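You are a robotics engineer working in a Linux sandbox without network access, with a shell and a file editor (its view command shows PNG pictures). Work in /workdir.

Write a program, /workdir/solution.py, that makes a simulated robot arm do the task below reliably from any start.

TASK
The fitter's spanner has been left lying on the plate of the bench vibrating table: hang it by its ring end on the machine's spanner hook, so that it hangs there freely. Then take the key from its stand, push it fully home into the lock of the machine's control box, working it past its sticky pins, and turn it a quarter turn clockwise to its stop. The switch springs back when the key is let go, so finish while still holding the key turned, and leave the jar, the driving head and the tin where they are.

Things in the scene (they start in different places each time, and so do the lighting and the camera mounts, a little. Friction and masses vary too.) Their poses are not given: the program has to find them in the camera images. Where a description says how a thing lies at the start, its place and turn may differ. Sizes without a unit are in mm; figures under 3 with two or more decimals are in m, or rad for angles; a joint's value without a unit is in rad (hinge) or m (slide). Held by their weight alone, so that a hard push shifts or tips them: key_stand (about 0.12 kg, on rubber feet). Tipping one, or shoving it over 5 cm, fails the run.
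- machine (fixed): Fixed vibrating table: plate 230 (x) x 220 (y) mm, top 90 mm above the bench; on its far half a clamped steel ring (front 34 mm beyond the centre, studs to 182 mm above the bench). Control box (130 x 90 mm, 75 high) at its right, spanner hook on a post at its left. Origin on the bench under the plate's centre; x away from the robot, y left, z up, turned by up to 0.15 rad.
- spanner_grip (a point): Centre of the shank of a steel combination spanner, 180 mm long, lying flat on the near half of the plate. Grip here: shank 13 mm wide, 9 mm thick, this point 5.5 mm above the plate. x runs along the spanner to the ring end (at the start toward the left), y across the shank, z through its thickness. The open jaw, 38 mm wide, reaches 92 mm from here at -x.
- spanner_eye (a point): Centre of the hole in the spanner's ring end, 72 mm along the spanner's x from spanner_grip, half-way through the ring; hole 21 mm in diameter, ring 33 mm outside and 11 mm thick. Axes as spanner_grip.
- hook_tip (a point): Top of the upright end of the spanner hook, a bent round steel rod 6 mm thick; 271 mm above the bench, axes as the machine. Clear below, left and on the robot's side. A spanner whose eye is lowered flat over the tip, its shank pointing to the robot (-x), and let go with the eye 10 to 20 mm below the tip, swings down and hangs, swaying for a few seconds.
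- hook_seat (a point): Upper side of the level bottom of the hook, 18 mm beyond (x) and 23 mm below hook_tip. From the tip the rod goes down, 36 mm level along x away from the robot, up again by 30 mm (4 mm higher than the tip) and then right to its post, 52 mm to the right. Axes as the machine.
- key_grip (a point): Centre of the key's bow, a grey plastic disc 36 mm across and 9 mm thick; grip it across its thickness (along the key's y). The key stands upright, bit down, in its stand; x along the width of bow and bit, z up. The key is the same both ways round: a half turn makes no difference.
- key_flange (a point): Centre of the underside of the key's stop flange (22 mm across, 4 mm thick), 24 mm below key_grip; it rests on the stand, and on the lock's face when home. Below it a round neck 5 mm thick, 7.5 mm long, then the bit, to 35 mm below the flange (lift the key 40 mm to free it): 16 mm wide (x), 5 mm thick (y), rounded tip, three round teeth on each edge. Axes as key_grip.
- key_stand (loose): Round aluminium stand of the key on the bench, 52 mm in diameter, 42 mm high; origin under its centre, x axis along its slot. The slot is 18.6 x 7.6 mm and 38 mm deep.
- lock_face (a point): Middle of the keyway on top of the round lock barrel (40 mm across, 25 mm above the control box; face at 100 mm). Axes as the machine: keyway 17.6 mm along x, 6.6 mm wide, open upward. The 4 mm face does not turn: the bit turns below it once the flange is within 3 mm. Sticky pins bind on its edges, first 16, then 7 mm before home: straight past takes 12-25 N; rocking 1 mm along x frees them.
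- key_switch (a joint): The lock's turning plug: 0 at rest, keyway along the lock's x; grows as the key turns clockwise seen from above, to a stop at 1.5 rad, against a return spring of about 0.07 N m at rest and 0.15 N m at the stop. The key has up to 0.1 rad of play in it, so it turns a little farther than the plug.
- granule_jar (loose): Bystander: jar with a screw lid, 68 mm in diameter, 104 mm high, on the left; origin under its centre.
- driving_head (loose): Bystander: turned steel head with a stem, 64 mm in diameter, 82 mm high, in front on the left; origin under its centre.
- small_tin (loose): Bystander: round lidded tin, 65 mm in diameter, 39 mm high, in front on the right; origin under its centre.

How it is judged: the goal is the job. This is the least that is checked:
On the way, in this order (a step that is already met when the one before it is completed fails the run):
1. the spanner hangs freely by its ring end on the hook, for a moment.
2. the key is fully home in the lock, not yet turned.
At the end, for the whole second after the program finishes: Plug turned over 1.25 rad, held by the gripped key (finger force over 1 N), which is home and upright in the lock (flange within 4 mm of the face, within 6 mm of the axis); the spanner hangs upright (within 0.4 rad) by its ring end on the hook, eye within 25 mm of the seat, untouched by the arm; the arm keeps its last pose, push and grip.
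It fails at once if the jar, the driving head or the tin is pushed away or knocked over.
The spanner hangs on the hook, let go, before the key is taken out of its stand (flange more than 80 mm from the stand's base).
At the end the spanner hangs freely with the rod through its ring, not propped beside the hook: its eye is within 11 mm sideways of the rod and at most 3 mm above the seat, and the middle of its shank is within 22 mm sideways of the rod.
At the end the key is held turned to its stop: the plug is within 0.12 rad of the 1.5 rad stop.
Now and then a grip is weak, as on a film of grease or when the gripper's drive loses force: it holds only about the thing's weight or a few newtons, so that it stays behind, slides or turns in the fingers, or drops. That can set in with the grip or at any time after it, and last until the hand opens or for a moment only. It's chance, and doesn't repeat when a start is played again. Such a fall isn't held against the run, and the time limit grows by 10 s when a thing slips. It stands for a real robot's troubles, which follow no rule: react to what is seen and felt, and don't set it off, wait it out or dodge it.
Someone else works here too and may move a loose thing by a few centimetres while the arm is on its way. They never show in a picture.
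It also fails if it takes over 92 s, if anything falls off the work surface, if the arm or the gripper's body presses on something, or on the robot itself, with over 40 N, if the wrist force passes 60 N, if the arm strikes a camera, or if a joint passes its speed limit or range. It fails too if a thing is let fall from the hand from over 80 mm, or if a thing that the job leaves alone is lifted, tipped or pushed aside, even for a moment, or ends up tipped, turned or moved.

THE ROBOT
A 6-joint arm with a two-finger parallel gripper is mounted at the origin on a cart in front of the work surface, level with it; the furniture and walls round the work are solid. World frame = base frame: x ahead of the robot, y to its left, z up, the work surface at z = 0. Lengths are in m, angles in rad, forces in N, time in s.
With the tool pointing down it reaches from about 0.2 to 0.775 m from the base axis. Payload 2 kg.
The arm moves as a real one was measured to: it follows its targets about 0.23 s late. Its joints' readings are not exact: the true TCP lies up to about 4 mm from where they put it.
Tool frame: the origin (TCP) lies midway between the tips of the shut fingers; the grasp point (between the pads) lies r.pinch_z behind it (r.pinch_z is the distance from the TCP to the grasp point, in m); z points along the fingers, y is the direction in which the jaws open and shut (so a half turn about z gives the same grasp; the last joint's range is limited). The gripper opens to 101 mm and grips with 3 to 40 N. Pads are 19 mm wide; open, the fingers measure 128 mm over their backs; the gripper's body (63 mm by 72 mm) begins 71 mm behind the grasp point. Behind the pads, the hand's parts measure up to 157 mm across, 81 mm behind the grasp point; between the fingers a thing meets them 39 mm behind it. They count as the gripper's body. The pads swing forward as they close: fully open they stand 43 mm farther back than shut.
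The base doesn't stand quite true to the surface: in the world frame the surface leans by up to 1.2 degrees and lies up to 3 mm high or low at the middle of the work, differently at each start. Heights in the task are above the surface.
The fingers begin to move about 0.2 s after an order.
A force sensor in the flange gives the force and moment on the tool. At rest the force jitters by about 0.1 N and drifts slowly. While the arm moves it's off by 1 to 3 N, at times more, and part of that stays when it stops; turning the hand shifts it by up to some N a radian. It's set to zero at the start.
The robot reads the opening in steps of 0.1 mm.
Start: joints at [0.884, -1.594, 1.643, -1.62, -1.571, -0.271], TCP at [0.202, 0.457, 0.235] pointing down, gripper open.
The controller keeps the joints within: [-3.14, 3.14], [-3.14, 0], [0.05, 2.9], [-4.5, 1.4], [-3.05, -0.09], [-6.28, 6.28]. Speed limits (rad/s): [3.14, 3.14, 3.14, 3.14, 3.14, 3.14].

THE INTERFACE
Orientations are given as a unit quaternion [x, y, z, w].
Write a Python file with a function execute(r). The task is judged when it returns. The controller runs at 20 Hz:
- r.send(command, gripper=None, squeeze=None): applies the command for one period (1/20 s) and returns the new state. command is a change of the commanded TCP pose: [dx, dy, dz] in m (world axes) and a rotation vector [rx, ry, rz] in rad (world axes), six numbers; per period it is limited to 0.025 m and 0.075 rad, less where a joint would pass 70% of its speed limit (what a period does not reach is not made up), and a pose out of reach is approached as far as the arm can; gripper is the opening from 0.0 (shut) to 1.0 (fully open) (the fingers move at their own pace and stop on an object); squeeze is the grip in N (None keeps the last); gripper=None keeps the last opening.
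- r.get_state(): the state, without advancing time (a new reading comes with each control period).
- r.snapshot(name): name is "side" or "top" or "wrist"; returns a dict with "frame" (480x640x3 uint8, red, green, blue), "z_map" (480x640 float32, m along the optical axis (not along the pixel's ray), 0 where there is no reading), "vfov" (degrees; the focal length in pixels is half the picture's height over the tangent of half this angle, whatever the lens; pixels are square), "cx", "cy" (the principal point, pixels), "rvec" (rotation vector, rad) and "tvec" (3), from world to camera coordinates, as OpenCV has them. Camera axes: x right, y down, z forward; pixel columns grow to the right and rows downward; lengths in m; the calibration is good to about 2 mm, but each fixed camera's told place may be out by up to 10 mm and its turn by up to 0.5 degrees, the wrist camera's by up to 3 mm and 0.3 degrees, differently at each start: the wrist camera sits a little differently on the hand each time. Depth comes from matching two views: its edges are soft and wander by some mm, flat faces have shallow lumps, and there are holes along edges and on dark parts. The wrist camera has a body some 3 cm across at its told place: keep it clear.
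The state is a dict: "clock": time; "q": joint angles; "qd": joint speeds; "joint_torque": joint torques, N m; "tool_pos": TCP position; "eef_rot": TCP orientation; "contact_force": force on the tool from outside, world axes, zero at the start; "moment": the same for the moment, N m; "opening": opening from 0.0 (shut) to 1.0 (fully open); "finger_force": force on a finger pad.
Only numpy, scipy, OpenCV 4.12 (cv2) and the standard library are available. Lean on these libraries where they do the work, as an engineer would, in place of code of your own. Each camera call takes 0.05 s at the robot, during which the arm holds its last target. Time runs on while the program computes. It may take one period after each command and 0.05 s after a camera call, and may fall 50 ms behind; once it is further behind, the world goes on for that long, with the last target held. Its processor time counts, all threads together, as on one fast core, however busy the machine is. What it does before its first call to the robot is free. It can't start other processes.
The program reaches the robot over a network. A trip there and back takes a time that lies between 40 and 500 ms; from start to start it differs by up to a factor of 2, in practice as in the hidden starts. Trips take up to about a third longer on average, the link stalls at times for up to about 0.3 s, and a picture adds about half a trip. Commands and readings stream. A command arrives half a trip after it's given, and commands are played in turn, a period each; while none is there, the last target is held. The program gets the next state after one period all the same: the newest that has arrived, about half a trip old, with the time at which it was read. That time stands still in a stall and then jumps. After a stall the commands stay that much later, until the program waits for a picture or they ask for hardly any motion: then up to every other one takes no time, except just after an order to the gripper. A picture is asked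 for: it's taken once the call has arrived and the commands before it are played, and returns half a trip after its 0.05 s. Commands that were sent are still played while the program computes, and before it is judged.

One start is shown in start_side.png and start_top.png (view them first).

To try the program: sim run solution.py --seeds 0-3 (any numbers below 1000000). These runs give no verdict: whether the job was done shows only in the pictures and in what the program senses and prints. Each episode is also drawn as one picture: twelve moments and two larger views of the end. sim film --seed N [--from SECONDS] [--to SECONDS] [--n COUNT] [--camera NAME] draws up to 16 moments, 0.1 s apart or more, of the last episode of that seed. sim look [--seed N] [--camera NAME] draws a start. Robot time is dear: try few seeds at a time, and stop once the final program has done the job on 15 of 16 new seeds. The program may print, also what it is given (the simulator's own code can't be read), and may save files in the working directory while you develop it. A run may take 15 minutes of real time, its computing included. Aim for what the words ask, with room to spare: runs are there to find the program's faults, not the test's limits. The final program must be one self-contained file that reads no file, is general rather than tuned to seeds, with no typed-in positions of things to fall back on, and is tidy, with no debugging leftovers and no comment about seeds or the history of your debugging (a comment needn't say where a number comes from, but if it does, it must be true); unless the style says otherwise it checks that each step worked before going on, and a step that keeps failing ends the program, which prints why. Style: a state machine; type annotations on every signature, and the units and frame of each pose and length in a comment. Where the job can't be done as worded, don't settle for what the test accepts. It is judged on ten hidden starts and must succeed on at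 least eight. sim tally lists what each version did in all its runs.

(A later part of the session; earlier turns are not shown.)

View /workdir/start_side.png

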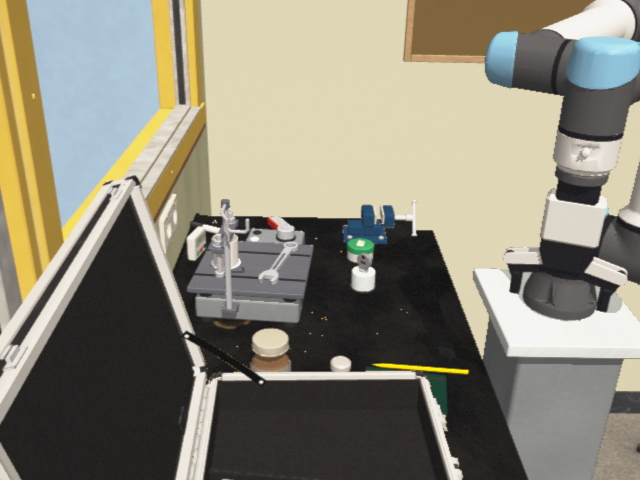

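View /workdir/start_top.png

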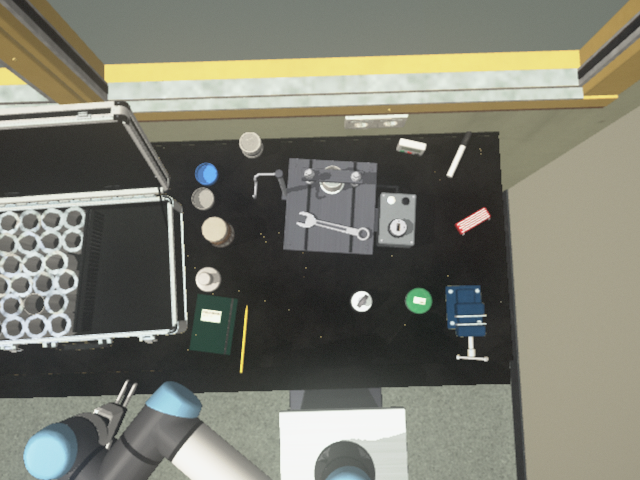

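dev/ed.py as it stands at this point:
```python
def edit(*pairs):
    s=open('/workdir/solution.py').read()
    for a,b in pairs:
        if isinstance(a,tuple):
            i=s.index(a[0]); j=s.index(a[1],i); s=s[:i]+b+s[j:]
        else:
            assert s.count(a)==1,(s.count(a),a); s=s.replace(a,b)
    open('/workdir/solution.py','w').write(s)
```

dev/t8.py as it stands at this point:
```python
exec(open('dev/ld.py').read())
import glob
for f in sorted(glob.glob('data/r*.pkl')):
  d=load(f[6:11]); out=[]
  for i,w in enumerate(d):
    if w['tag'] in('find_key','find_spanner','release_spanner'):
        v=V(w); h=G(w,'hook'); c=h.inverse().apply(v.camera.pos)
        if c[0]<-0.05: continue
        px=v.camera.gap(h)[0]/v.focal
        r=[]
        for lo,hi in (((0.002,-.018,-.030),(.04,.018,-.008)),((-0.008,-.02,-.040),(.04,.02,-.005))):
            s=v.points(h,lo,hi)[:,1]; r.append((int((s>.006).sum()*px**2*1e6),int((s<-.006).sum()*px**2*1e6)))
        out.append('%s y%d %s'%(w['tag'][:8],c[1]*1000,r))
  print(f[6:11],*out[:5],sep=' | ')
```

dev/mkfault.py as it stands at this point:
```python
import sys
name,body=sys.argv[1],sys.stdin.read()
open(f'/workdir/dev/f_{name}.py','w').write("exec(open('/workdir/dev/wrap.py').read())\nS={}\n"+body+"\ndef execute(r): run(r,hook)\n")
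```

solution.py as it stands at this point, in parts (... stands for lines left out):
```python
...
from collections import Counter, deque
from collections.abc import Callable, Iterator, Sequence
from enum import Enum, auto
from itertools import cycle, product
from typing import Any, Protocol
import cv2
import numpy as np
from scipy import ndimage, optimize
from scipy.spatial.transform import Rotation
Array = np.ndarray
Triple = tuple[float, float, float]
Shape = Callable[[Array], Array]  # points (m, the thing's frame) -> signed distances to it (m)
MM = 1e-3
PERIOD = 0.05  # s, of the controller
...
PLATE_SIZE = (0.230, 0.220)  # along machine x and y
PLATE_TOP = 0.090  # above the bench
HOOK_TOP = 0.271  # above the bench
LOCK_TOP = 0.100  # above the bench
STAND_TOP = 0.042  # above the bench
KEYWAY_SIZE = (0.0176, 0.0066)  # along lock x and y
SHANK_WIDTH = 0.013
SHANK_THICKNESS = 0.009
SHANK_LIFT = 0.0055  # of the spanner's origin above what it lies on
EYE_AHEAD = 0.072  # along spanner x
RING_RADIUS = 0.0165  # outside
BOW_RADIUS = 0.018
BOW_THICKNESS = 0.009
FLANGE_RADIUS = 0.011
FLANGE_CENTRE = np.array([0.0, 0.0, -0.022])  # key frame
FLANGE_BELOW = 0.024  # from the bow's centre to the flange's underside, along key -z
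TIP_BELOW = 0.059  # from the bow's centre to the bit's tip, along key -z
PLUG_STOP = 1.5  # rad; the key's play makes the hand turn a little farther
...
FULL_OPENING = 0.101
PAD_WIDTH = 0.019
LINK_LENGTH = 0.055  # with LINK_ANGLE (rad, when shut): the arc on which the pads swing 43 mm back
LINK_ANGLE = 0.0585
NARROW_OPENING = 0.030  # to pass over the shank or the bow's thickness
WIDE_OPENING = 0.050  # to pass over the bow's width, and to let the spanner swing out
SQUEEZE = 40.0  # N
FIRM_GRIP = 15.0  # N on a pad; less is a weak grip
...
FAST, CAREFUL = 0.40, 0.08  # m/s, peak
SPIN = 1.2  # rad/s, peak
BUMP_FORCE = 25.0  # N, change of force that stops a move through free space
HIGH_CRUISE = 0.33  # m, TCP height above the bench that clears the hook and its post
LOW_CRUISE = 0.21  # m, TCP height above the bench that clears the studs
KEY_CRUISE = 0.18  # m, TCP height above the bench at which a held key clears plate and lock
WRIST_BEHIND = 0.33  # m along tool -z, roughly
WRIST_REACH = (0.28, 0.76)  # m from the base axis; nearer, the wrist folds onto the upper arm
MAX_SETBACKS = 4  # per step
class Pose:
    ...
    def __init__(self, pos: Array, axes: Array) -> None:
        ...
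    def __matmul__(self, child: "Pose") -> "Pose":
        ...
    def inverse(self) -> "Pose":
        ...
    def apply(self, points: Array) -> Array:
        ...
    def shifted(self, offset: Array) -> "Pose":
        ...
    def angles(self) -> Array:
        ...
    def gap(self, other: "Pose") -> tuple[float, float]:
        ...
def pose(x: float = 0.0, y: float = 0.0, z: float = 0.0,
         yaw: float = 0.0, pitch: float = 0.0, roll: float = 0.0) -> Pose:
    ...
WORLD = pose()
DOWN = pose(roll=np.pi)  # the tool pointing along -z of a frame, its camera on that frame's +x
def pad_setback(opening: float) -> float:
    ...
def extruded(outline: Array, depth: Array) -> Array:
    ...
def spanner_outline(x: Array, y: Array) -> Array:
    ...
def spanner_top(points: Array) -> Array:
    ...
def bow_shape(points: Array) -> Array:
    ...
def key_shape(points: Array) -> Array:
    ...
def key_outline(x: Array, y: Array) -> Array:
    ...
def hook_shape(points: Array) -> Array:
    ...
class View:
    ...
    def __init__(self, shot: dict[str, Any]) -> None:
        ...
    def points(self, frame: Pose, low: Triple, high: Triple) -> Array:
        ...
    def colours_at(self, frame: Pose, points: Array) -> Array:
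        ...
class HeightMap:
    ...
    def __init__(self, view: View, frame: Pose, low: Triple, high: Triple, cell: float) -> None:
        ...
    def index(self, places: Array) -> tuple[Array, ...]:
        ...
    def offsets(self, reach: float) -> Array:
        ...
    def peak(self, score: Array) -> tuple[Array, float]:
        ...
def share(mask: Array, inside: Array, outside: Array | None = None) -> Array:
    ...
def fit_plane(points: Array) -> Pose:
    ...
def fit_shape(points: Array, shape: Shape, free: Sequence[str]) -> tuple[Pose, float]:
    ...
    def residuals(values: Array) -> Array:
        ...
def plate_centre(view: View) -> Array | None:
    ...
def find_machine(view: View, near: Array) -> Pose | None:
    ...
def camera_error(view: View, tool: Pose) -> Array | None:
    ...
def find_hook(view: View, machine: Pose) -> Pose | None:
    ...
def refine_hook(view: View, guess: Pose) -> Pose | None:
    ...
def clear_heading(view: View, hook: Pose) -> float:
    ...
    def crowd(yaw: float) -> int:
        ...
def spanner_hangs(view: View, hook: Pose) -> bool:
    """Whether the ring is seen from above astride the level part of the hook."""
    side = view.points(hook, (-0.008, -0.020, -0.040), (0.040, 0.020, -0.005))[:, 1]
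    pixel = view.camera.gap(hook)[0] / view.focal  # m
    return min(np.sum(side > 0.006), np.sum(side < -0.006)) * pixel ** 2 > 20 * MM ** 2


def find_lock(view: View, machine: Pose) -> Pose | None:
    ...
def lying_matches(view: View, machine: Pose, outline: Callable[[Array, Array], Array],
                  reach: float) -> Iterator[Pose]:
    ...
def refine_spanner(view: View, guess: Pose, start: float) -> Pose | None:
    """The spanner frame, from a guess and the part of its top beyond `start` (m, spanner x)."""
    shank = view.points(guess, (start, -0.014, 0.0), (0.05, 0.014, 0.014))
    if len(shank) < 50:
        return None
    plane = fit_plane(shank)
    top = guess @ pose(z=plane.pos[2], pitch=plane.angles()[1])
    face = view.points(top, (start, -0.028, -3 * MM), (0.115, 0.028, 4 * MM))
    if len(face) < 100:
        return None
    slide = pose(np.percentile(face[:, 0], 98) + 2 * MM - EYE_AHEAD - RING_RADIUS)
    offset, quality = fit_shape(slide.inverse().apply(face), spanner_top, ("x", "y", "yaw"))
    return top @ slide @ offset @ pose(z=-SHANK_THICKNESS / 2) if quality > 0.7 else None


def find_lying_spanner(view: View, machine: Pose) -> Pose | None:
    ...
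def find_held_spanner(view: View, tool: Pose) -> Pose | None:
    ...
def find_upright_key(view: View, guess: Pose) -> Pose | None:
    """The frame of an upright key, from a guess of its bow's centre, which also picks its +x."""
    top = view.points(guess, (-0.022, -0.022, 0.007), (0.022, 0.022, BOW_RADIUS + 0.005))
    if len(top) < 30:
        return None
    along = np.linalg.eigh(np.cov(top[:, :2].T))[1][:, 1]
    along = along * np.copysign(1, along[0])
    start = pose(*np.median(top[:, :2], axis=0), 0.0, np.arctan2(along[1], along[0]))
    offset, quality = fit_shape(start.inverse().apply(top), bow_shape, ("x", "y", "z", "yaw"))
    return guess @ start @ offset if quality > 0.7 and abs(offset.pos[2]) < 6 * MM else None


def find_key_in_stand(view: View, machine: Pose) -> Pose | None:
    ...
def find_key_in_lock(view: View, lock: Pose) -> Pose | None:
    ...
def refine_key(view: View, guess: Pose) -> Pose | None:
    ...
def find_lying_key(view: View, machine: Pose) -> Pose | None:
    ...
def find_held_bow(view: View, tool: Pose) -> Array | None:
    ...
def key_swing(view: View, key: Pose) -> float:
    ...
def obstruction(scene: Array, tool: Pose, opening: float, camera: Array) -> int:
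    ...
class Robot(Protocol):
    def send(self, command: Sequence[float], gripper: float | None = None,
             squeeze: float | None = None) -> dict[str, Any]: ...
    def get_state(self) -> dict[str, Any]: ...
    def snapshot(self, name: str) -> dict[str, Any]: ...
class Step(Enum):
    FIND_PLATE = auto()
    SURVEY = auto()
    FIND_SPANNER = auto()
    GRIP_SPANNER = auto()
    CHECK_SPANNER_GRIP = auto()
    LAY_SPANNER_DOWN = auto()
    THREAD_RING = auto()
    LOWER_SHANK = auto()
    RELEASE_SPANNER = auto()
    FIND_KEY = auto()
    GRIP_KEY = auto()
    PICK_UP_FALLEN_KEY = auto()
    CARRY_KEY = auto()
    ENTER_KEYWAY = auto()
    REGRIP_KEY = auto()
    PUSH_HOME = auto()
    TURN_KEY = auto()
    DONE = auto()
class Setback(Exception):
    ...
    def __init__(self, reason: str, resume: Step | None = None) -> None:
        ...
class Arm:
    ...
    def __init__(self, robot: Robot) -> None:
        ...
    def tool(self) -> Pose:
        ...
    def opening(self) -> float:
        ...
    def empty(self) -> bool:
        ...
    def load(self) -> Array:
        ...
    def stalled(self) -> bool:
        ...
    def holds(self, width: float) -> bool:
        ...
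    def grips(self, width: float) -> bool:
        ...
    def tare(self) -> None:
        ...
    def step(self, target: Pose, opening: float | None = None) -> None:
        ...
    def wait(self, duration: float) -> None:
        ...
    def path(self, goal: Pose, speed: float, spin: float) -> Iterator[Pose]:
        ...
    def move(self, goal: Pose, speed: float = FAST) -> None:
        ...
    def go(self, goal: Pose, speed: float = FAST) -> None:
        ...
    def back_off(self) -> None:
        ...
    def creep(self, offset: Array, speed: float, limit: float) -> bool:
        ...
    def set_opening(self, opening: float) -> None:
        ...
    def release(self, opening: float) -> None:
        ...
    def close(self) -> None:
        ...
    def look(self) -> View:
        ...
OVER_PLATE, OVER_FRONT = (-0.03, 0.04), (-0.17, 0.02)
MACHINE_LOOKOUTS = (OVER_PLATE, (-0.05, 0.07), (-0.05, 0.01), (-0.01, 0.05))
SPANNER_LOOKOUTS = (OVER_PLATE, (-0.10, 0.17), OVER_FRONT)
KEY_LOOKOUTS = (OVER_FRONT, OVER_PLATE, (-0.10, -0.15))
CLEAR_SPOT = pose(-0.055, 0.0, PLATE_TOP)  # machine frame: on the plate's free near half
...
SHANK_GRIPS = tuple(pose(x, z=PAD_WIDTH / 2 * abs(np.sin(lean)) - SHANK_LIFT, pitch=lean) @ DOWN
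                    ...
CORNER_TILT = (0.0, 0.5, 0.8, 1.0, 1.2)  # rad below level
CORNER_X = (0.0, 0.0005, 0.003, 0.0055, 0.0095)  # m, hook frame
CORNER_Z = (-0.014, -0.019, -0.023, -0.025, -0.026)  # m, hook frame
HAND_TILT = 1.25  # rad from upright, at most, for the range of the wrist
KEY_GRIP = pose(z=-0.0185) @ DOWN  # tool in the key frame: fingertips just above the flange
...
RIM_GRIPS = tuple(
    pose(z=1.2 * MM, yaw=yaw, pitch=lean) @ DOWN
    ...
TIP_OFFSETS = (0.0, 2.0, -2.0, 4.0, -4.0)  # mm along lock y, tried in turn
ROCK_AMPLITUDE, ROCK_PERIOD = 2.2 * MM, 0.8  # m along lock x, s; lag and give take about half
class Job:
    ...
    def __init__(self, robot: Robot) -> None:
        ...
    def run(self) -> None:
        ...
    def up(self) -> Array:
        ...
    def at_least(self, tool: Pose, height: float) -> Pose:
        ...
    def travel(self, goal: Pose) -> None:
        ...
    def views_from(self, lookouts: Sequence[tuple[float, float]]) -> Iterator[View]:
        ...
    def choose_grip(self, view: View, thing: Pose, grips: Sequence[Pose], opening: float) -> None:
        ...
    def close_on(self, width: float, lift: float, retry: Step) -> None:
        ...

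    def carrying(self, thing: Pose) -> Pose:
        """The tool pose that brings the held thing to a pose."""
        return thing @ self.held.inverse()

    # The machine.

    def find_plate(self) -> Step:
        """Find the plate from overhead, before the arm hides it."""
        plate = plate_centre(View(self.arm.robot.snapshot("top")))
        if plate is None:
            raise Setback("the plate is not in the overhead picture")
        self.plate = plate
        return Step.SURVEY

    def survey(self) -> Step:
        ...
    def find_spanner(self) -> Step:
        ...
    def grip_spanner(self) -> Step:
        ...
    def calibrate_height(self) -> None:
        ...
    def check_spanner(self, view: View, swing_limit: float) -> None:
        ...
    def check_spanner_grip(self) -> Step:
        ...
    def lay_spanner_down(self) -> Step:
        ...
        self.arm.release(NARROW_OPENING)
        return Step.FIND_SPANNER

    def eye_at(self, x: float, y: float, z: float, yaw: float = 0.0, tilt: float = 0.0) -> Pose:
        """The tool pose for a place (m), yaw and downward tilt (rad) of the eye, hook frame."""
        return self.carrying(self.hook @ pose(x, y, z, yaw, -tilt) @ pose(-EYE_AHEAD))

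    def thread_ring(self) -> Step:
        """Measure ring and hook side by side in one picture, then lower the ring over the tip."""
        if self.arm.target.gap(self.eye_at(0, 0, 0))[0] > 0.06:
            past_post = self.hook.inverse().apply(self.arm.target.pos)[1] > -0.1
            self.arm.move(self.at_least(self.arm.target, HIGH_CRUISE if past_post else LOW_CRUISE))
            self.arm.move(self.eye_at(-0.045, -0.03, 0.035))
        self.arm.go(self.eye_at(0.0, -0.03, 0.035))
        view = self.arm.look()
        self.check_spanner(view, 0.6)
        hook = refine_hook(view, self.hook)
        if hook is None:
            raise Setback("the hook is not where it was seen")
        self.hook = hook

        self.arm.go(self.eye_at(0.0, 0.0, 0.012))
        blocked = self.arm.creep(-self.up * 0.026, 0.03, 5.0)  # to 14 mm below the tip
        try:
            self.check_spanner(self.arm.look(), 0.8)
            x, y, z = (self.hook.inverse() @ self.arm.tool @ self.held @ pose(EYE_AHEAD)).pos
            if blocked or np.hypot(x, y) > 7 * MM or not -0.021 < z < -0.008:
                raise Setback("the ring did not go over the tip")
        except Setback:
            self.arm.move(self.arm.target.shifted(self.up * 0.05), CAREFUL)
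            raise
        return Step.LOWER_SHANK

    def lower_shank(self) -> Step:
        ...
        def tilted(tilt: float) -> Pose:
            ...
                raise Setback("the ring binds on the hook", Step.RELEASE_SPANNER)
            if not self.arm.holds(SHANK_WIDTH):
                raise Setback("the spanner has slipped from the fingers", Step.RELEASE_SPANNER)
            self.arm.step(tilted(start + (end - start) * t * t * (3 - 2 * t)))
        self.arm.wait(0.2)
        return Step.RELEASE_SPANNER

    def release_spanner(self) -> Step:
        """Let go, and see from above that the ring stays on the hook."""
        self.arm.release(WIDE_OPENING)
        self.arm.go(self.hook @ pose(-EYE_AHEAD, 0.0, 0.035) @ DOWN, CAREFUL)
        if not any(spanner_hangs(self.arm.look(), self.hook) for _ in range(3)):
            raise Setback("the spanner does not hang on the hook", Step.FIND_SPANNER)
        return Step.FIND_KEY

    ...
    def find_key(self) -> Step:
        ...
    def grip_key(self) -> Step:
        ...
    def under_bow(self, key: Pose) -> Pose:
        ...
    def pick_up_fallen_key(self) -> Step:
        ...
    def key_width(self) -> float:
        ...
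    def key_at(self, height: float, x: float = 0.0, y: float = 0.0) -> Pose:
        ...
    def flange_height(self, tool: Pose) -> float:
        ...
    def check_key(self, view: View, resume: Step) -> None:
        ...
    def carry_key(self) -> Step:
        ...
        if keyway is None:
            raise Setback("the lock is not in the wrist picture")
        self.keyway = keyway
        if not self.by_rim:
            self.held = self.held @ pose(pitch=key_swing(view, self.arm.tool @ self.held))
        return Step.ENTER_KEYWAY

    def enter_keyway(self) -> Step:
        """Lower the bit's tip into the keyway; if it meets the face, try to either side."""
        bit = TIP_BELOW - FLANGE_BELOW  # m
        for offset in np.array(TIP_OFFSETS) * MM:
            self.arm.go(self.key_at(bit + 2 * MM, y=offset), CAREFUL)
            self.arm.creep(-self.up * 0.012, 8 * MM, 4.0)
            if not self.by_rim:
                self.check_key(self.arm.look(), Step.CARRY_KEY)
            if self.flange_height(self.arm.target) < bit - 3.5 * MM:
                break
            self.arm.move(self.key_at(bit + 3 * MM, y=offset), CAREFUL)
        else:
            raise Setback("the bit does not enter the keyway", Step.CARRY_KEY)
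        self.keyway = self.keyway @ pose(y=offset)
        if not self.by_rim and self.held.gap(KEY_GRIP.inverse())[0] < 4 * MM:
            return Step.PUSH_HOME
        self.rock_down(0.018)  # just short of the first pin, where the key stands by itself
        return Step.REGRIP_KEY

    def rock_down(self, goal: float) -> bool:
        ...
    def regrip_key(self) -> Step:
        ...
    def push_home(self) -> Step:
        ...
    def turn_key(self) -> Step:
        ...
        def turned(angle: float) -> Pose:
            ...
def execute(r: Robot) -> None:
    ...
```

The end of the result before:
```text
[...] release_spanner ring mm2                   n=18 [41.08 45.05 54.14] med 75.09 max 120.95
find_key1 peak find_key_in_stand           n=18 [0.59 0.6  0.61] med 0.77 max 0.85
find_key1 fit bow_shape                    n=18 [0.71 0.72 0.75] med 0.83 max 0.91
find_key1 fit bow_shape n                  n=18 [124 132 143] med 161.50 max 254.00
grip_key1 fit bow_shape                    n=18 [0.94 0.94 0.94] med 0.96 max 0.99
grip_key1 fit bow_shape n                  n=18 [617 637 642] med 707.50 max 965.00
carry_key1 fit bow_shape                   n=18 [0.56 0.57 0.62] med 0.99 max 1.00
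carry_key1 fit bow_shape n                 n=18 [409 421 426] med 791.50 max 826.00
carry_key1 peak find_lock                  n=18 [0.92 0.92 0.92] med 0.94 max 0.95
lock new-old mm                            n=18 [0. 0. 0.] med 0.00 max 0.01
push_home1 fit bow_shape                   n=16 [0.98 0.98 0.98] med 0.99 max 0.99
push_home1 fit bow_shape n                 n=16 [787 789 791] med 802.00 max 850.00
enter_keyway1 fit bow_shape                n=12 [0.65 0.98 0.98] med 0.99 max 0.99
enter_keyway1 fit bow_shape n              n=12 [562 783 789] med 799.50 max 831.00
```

```bash
cd /workdir && python3 - <<'E'
import glob,os; exec(open('dev/ld.py').read())
fs=S.fit_shape; Q=[]
def f2(p,s,f):
    o,q=fs(p,s,f); Q.append(q); return o,q
S.fit_shape=f2
for f in sorted(glob.glob('data/r*.pkl'),key=os.path.getmtime):
    sh=load(f[6:11]); o=[f[6:11]]
    for w in sh:
        if w['tag']=='release_spanner':
            v=V(w);h=G(w,'hook'); side=v.points(h,(-0.008,-0.020,-0.040),(0.040,0.020,-0.005))[:,1]; px=v.camera.gap(h)[0]/v.focal
            o.append('ring %.0f/%.0f'%(np.sum(side>0.006)*px**2*1e6,np.sum(side<-0.006)*px**2*1e6))
        if w['tag'] in('carry_key','enter_keyway'):
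            Q.clear(); find_held_bow(V(w),tool(w)); o.append('%s open %.0f q %s'%(w['tag'][:5],w['s']['opening']*101,np.round(Q,2)))
    print(*o,sep=' | ')
E
```

```text
17952 | ring 77/96 | carry open 8 q [0.99] | enter open 8 q [0.99]
93051 | ring 78/112 | carry open -0 q [0.65] | carry open 34 q [0.67] | enter open 34 q [0.65] | enter open 34 q [0.63] | enter open 34 q [0.61] | enter open 34 q [0.62]
77366 | ring 93/55 | ring 121/86 | carry open 8 q [0.99] | enter open 8 q [0.99]
85237 | ring 121/122 | carry open 8 q [1.] | enter open 8 q [0.98]
44804 | ring 85/109 | carry open -0 q [0.7] | carry open 34 q [0.63]
25296 | ring 84/120 | carry open -0 q [0.62] | carry open 32 q [0.49]
95607 | ring 158/73 | carry open -0 q [0.57]
66931 | ring 129/84 | carry open 8 q [0.99] | enter open 8 q [0.99]
70397 | ring 192/63 | carry open 8 q [0.99] | enter open 8 q [0.99]
66737 | ring 93/124 | carry open -0 q [0.56]
01134 | ring 86/114 | carry open -0 q [0.65] | carry open 34 q [0.82]
93254 | ring 88/116 | carry open -0 q [0.65] | carry open 34 q [0.49]
75106 | ring 83/41 | carry open 8 q [0.99] | enter open 8 q [0.99]
29528 | ring 63/62 | carry open 8 q [0.99] | enter open 8 q [0.98]
96385 | ring 59/66 | carry open 8 q [0.99] | enter open 8 q [0.98]
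32493 | ring 45/98 | carry open 8 q [0.98] | enter open 8 q [0.99]
01994 | ring 96/64 | carry open 8 q [0.99] | enter open 8 q [0.99]
55414 | ring 89/54 | carry open 8 q [0.99] | enter open 8 q [0.99]
68469
```

```bash
cd /workdir && python3 - <<'E'
import glob,os; exec(open('dev/ld.py').read())
o=[]
for f in glob.glob('data/r*.pkl'):
    for w in [w for w in load(f[6:11]) if w['tag']=='thread_ring'][:1]:
        v=V(w);h=G(w,'hook'); side=v.points(h,(-0.008,-0.020,-0.040),(0.040,0.020,-0.005))[:,1]; px=v.camera.gap(h)[0]/v.focal
        o.append('%.0f/%.0f'%(np.sum(side>0.006)*px**2*1e6,np.sum(side<-0.006)*px**2*1e6))
print(o)
sys.path.insert(0,'dev')
from ed import edit
edit(("if quality > 0.7 and abs(offset.pos[2])","if quality > 0.55 and abs(offset.pos[2])"),
("-SHANK_THICKNESS / 2) if quality > 0.7 else","-SHANK_THICKNESS / 2) if quality > 0.65 else"))
E
awk 'length>100{print FILENAME": "FNR}' solution.py; grep -n "def find_plate" -A32 solution.py
```

```text
['0/0', '1/0', '0/0', '1/0', '0/0', '0/0', '0/0', '0/0', '0/0', '3/0', '0/0', '0/0', '0/0', '0/0', '0/0', '0/0', '0/0', '0/0']
862:    def find_plate(self) -> Step:
863-        """Find the plate from overhead, before the arm hides it."""
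864-        plate = plate_centre(View(self.arm.robot.snapshot("top")))
865-        if plate is None:
866-            raise Setback("the plate is not in the overhead picture")
867-        self.plate = plate
868-        return Step.SURVEY
869-
870-    def survey(self) -> Step:
871-        """Find the machine, its hook and its lock from the wrist, each try from another place."""
872-        self.arm.go(pose(*(self.plate + next(self.machine_lookouts)), HIGH_CRUISE) @ DOWN)
873-        self.arm.camera_shift = np.zeros(3)
874-        shift = camera_error(self.arm.look(), self.arm.tool)
875-        if shift is None:
876-            raise Setback("the wrist camera does not show the pads")
877-        self.arm.camera_shift = shift
878-        view = self.arm.look()
879-        self.camera = self.arm.tool.inverse().apply(view.camera.pos)
880-        machine = find_machine(view, self.plate)
881-        hook = machine and find_hook(view, machine)
882-        lock = machine and find_lock(view, machine)
883-        if not (hook and lock):
884-            raise Setback("the machine, its hook or its lock is not in the wrist picture")
885-        self.machine, self.hook, self.lock = machine, hook, lock
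886-        self.heading = clear_heading(view, hook)
887-        return Step.FIND_SPANNER
888-
889-    # The spanner.
890-
891-    def find_spanner(self) -> Step:
892-        """Find the spanner and a grip that keeps the ring in view and the camera off the post."""
893-        for view in self.views_from(SPANNER_LOOKOUTS):
894-            if spanner_hangs(view, self.hook):
```

```bash
cd /workdir && python3 - <<'E'
import sys; sys.path.insert(0,'dev')
from ed import edit
edit(("* pixel ** 2 > 20 * MM ** 2","* pixel ** 2 > 12 * MM ** 2"))
E
cat > dev/f_survey.py <<'E'
exec(open('/workdir/dev/wrap.py').read())
real=NS['find_lock']; n=[0]
def fl(v,m):
    r=real(v,m); n[0]+=1
    if n[0]<=4: print('lock',r and (m.inverse()@r).pos*1000)
    return None if n[0]<4 else r
NS['find_lock']=fl
E
sim run dev/f_survey.py --seeds 309; sim tally | tail -2
```

```text
seed 309: ran (59.27 s, 0.4 s of it while the program computed)
  peaks (forces smoothed over 0.04 s; joint_speed as a share of its limit): {'wrist_N': 17.01, 'joint_speed': 0.42}
  printed:
    lock [ -45.1  -168.4    99.24]
    3.8 s, SURVEY: the machine, its hook or its lock is not in the wrist picture
    lock [ -43.4  -171.1    99.51]
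    5.5 s, SURVEY: the machine, its hook or its lock is not in the wrist picture
    lock [ -47.8  -167.9    99.77]
    7.2 s, SURVEY: the machine, its hook or its lock is not in the wrist picture
    lock [ -44.8  -170.     99.43]
    Done: the spanner hangs on the hook and the key is held at its stop.
    find_plate@0 survey@0 survey@4 survey@6 survey@7 find_spanner@9 grip_spanner@11 check_spanner_grip@18 thread_ring@19 lower_shank@25 release_spanner@29 find_key@33 grip_key@35 carry_key@40 enter_keyway@43 push_home@47 turn_key@52
    heading 0.4
    log 68469
seed 309 drawn, picture: /workdir/pics/film_60_309.png
1 run
version 18, dev/f_survey.py: 1 runs, on seeds 309; peak wrist force 17 N, highest fall 2 mm, largest shift of a thing to be left alone 0 mm
The program as it stands hasn't run.
```

```bash
cd /workdir && sim run solution.py --seeds 400-407 | grep -v "drawn\|printed:"; sim tally | tail -1
```

```text
seed 400: ran (51.83 s, 0.31 s of it while the program computed)
  peaks (forces smoothed over 0.04 s; joint_speed as a share of its limit): {'wrist_N': 16.12, 'joint_speed': 0.45}
    Done: the spanner hangs on the hook and the key is held at its stop.
seed 401: ran (51.48 s, 0.24 s of it while the program computed)
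  peaks (forces smoothed over 0.04 s; joint_speed as a share of its limit): {'wrist_N': 14.67, 'joint_speed': 0.46}
    Done: the spanner hangs on the hook and the key is held at its stop.
seed 402: ran (51.46 s, 0.23 s of it while the program computed)
  peaks (forces smoothed over 0.04 s; joint_speed as a share of its limit): {'wrist_N': 13.84, 'joint_speed': 0.44}
    Done: the spanner hangs on the hook and the key is held at its stop.
seed 403: ran (50.18 s, 0.26 s of it while the program computed)
  peaks (forces smoothed over 0.04 s; joint_speed as a share of its limit): {'wrist_N': 13.28, 'joint_speed': 0.46}
    Done: the spanner hangs on the hook and the key is held at its stop.
seed 404: ran (53.15 s, 0.26 s of it while the program computed)
  peaks (forces smoothed over 0.04 s; joint_speed as a share of its limit): {'wrist_N': 19.96, 'joint_speed': 0.46}
    Done: the spanner hangs on the hook and the key is held at its stop.
seed 405: ran (56.98 s, 0.24 s of it while the program computed)
  peaks (forces smoothed over 0.04 s; joint_speed as a share of its limit): {'wrist_N': 12.48, 'joint_speed': 0.46}
    Done: the spanner hangs on the hook and the key is held at its stop.
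seed 406: ran (50.96 s, 0.26 s of it while the program computed)
  peaks (forces smoothed over 0.04 s; joint_speed as a share of its limit): {'wrist_N': 14.31, 'joint_speed': 0.45}
    Done: the spanner hangs on the hook and the key is held at its stop.
seed 407: ran (54.41 s, 0.24 s of it while the program computed)
  peaks (forces smoothed over 0.04 s; joint_speed as a share of its limit): {'wrist_N': 19.2, 'joint_speed': 0.46}
    Done: the spanner hangs on the hook and the key is held at its stop.
8 run
version 19, solution.py as it stands: 8 runs, on seeds 400-407; peak wrist force 20 N, highest fall 3 mm, largest shift of a thing to be left alone 0 mm
```

```bash
cd /workdir && sim run solution.py --seeds 408-415 | grep -v "drawn\|printed:"; sim tally | tail -5; python3 - <<'E'
import glob,cv2,numpy as np
fs=[sorted(glob.glob(f'pics/film_*_{s}.png'))[-1] for s in range(400,416)]
print(cv2.imread(fs[0]).shape)
E
```

```text
seed 408: ran (52.4 s, 0.24 s of it while the program computed)
  peaks (forces smoothed over 0.04 s; joint_speed as a share of its limit): {'wrist_N': 14.88, 'joint_speed': 0.44}
    Done: the spanner hangs on the hook and the key is held at its stop.
seed 409: ran (53.97 s, 0.24 s of it while the program computed)
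  peaks (forces smoothed over 0.04 s; joint_speed as a share of its limit): {'wrist_N': 18.92, 'joint_speed': 0.47}
    Done: the spanner hangs on the hook and the key is held at its stop.
seed 410: ran (52.8 s, 0.23 s of it while the program computed)
  peaks (forces smoothed over 0.04 s; joint_speed as a share of its limit): {'wrist_N': 14.69, 'joint_speed': 0.45}
    Done: the spanner hangs on the hook and the key is held at its stop.
seed 411: ran (51.07 s, 0.25 s of it while the program computed)
  peaks (forces smoothed over 0.04 s; joint_speed as a share of its limit): {'wrist_N': 19.19, 'joint_speed': 0.47}
    Done: the spanner hangs on the hook and the key is held at its stop.
seed 412: ran (54.41 s, 0.22 s of it while the program computed)
  peaks (forces smoothed over 0.04 s; joint_speed as a share of its limit): {'wrist_N': 15.12, 'joint_speed': 0.44}
    Done: the spanner hangs on the hook and the key is held at its stop.
seed 413: ran (53.84 s, 0.24 s of it while the program computed)
  peaks (forces smoothed over 0.04 s; joint_speed as a share of its limit): {'wrist_N': 14.67, 'joint_speed': 0.45}
    Done: the spanner hangs on the hook and the key is held at its stop.
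seed 414: ran (53.64 s, 0.24 s of it while the program computed)
  peaks (forces smoothed over 0.04 s; joint_speed as a share of its limit): {'wrist_N': 17.54, 'joint_speed': 0.46}
    Done: the spanner hangs on the hook and the key is held at its stop.
seed 415: ran (54.41 s, 0.24 s of it while the program computed)
  peaks (forces smoothed over 0.04 s; joint_speed as a share of its limit): {'wrist_N': 17.62, 'joint_speed': 0.45}
    Done: the spanner hangs on the hook and the key is held at its stop.
8 run
version 15, dev/wrap.py: 3 runs, on seeds 207,222,242; peak wrist force 16 N, highest fall 2 mm, largest shift of a thing to be left alone 0 mm
version 16, solution.py: 10 runs, on seeds 300-309; peak wrist force 19 N, highest fall 5 mm, largest shift of a thing to be left alone 0 mm
version 17, dev/wrap.py: 1 runs, on seeds 309; peak wrist force 1 N, highest fall 0 mm, largest shift of a thing to be left alone 0 mm
version 18, dev/f_survey.py: 1 runs, on seeds 309; peak wrist force 17 N, highest fall 2 mm, largest shift of a thing to be left alone 0 mm
version 19, solution.py as it stands: 16 runs, on seeds 400-415; peak wrist force 20 N, highest fall 3 mm, largest shift of a thing to be left alone 0 mm
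(1125, 1200, 3)
```

```bash
cd /workdir && python3 - <<'E'
import glob,cv2,numpy as np
out=[]
for s in range(400,416):
    im=cv2.imread(sorted(glob.glob(f'pics/film_*_{s}.png'))[-1])
    c=cv2.resize(im[675+130:675+370,160:400],(400,400),interpolation=cv2.INTER_CUBIC); cv2.putText(c,str(s),(3,20),0,.7,(0,255,255),2); out.append(c)
cv2.imwrite('m.png',np.vstack([np.hstack(out[i:i+4]) for i in range(0,16,4)]))
E
grep -n "seed\|open(\|import" solution.py; awk 'length>100' solution.py | wc -l
```

View /workdir/m.png

```text
16:from collections import Counter, deque
17:from collections.abc import Callable, Iterator, Sequence
18:from enum import Enum, auto
19:from itertools import cycle, product
20:from typing import Any, Protocol
22:import cv2
23:import numpy as np
24:from scipy import ndimage, optimize
25:from scipy.spatial.transform import Rotation
0
```

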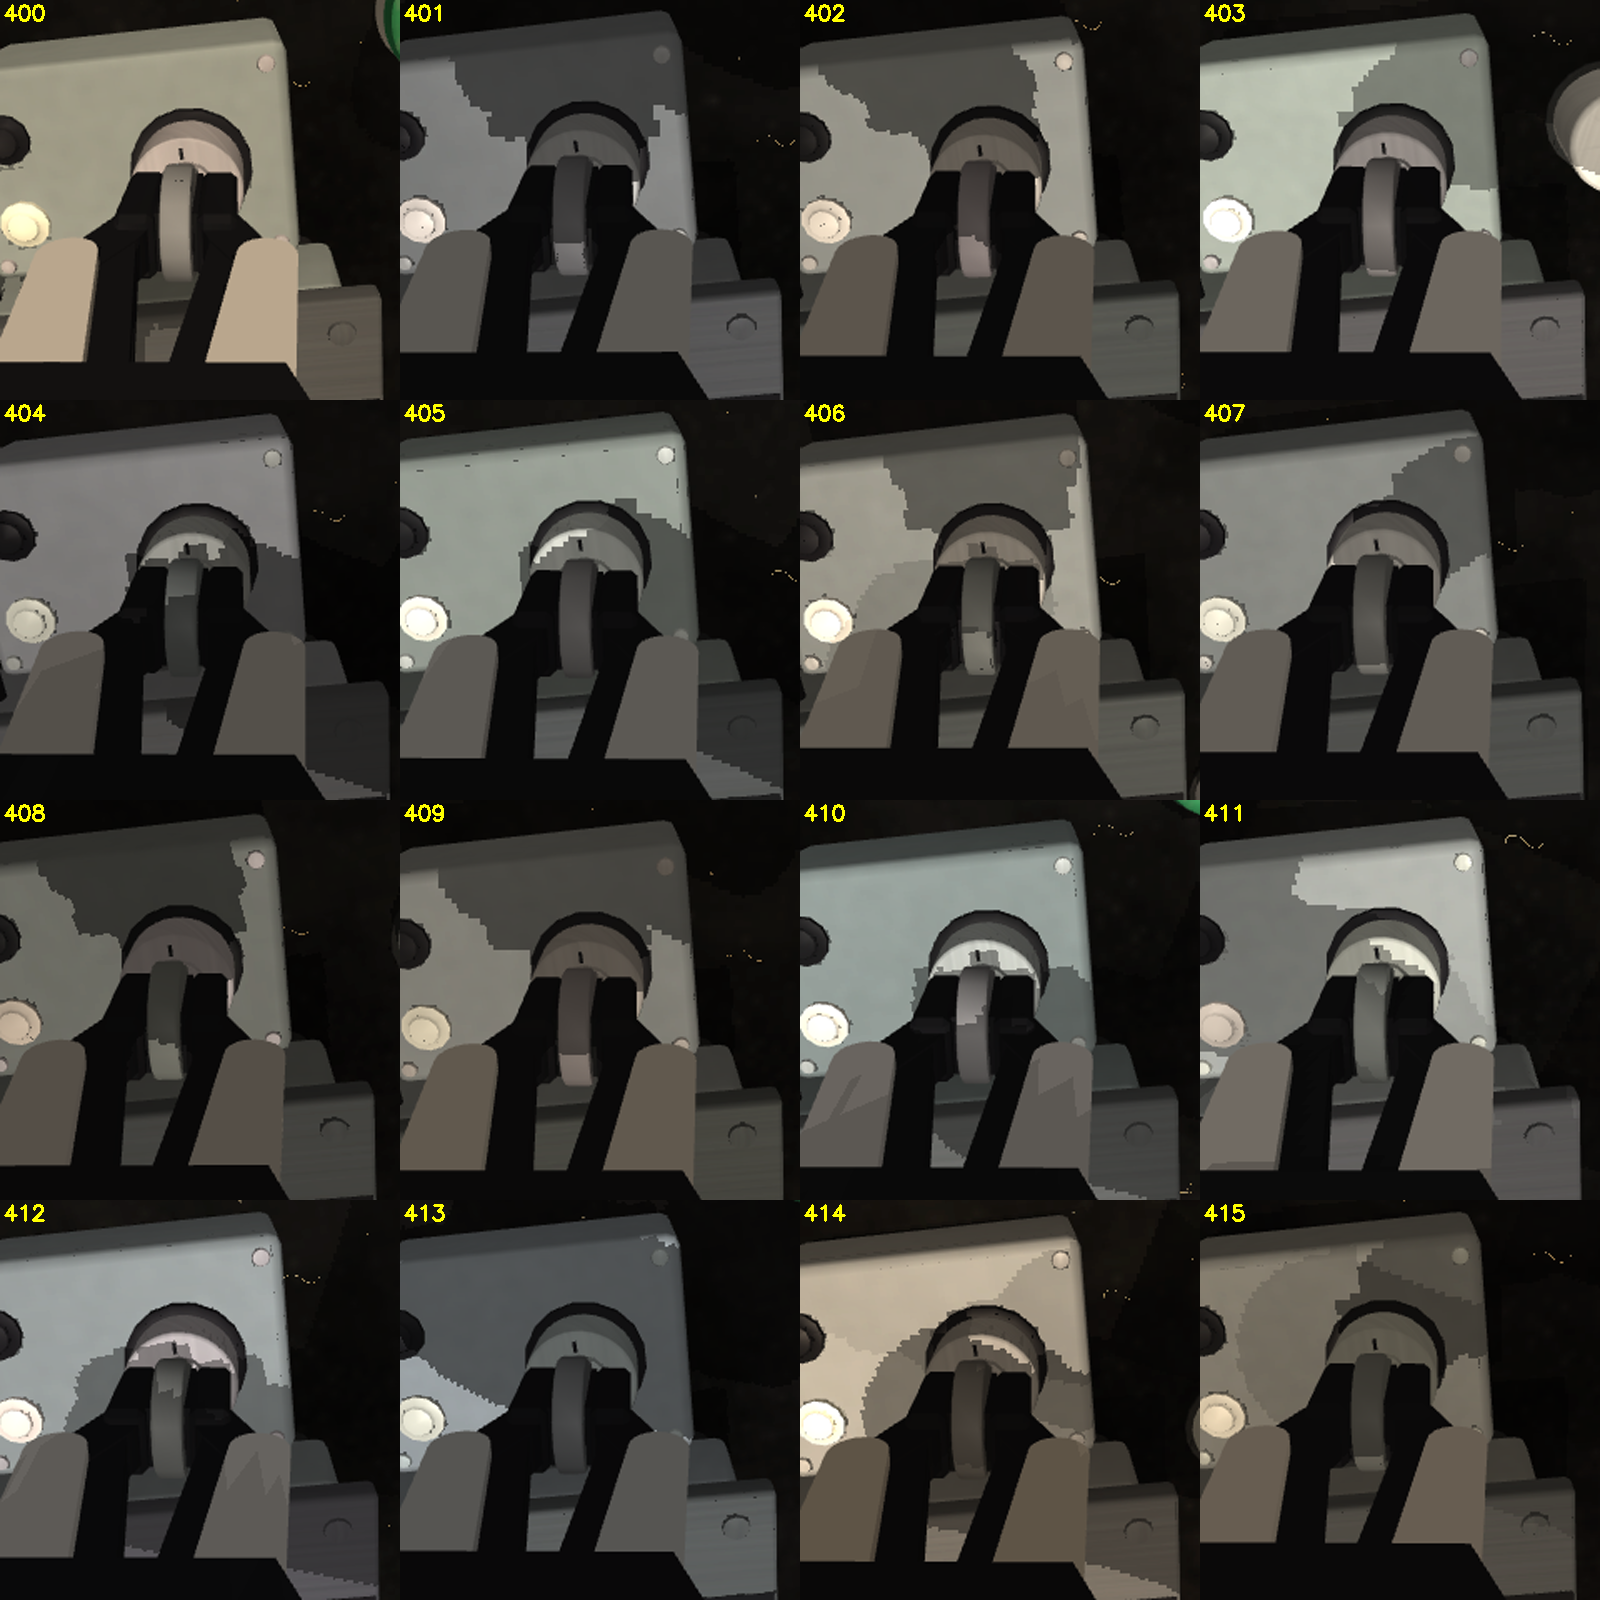

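```bash
cd /workdir && python3 - <<'E'
import subprocess,re,cv2,numpy as np
out=[]
for s in range(400,416):
    o=subprocess.run(f'sim film --seed {s} --from 45 --to 60 --n 2 --camera side',shell=True,capture_output=True,text=True).stdout
    im=cv2.imread(re.search(r'/\S+png',o).group(0))
    c=cv2.resize(im[170:370,760:960],(400,400),interpolation=cv2.INTER_CUBIC); cv2.putText(c,str(s),(3,20),0,.7,(0,255,255),2); out.append(c)
cv2.imwrite('m.png',np.vstack([np.hstack(out[i:i+4]) for i in range(0,16,4)]))
E
```

View /workdir/m.png

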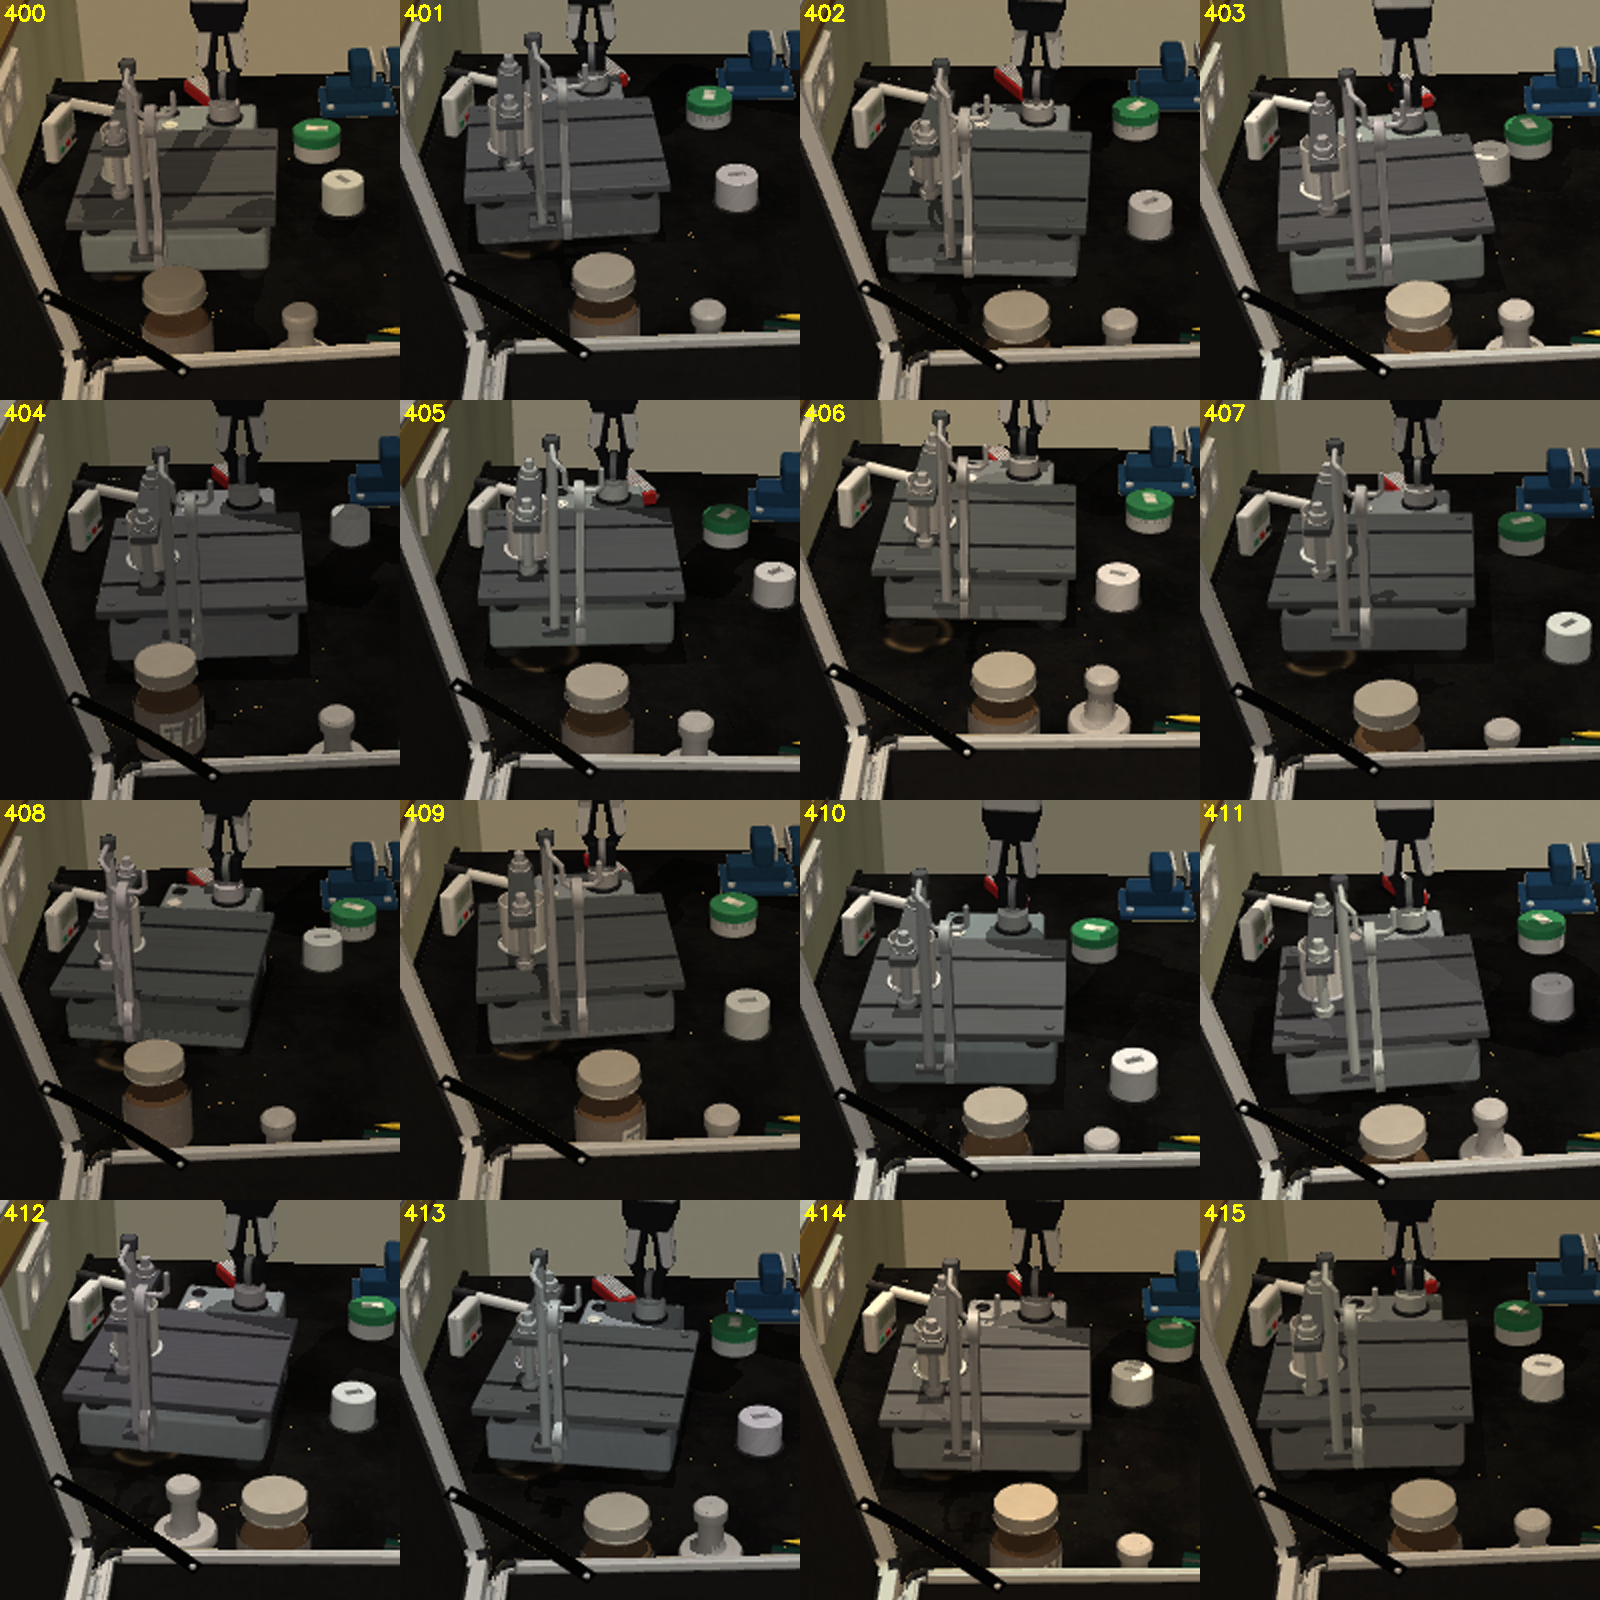

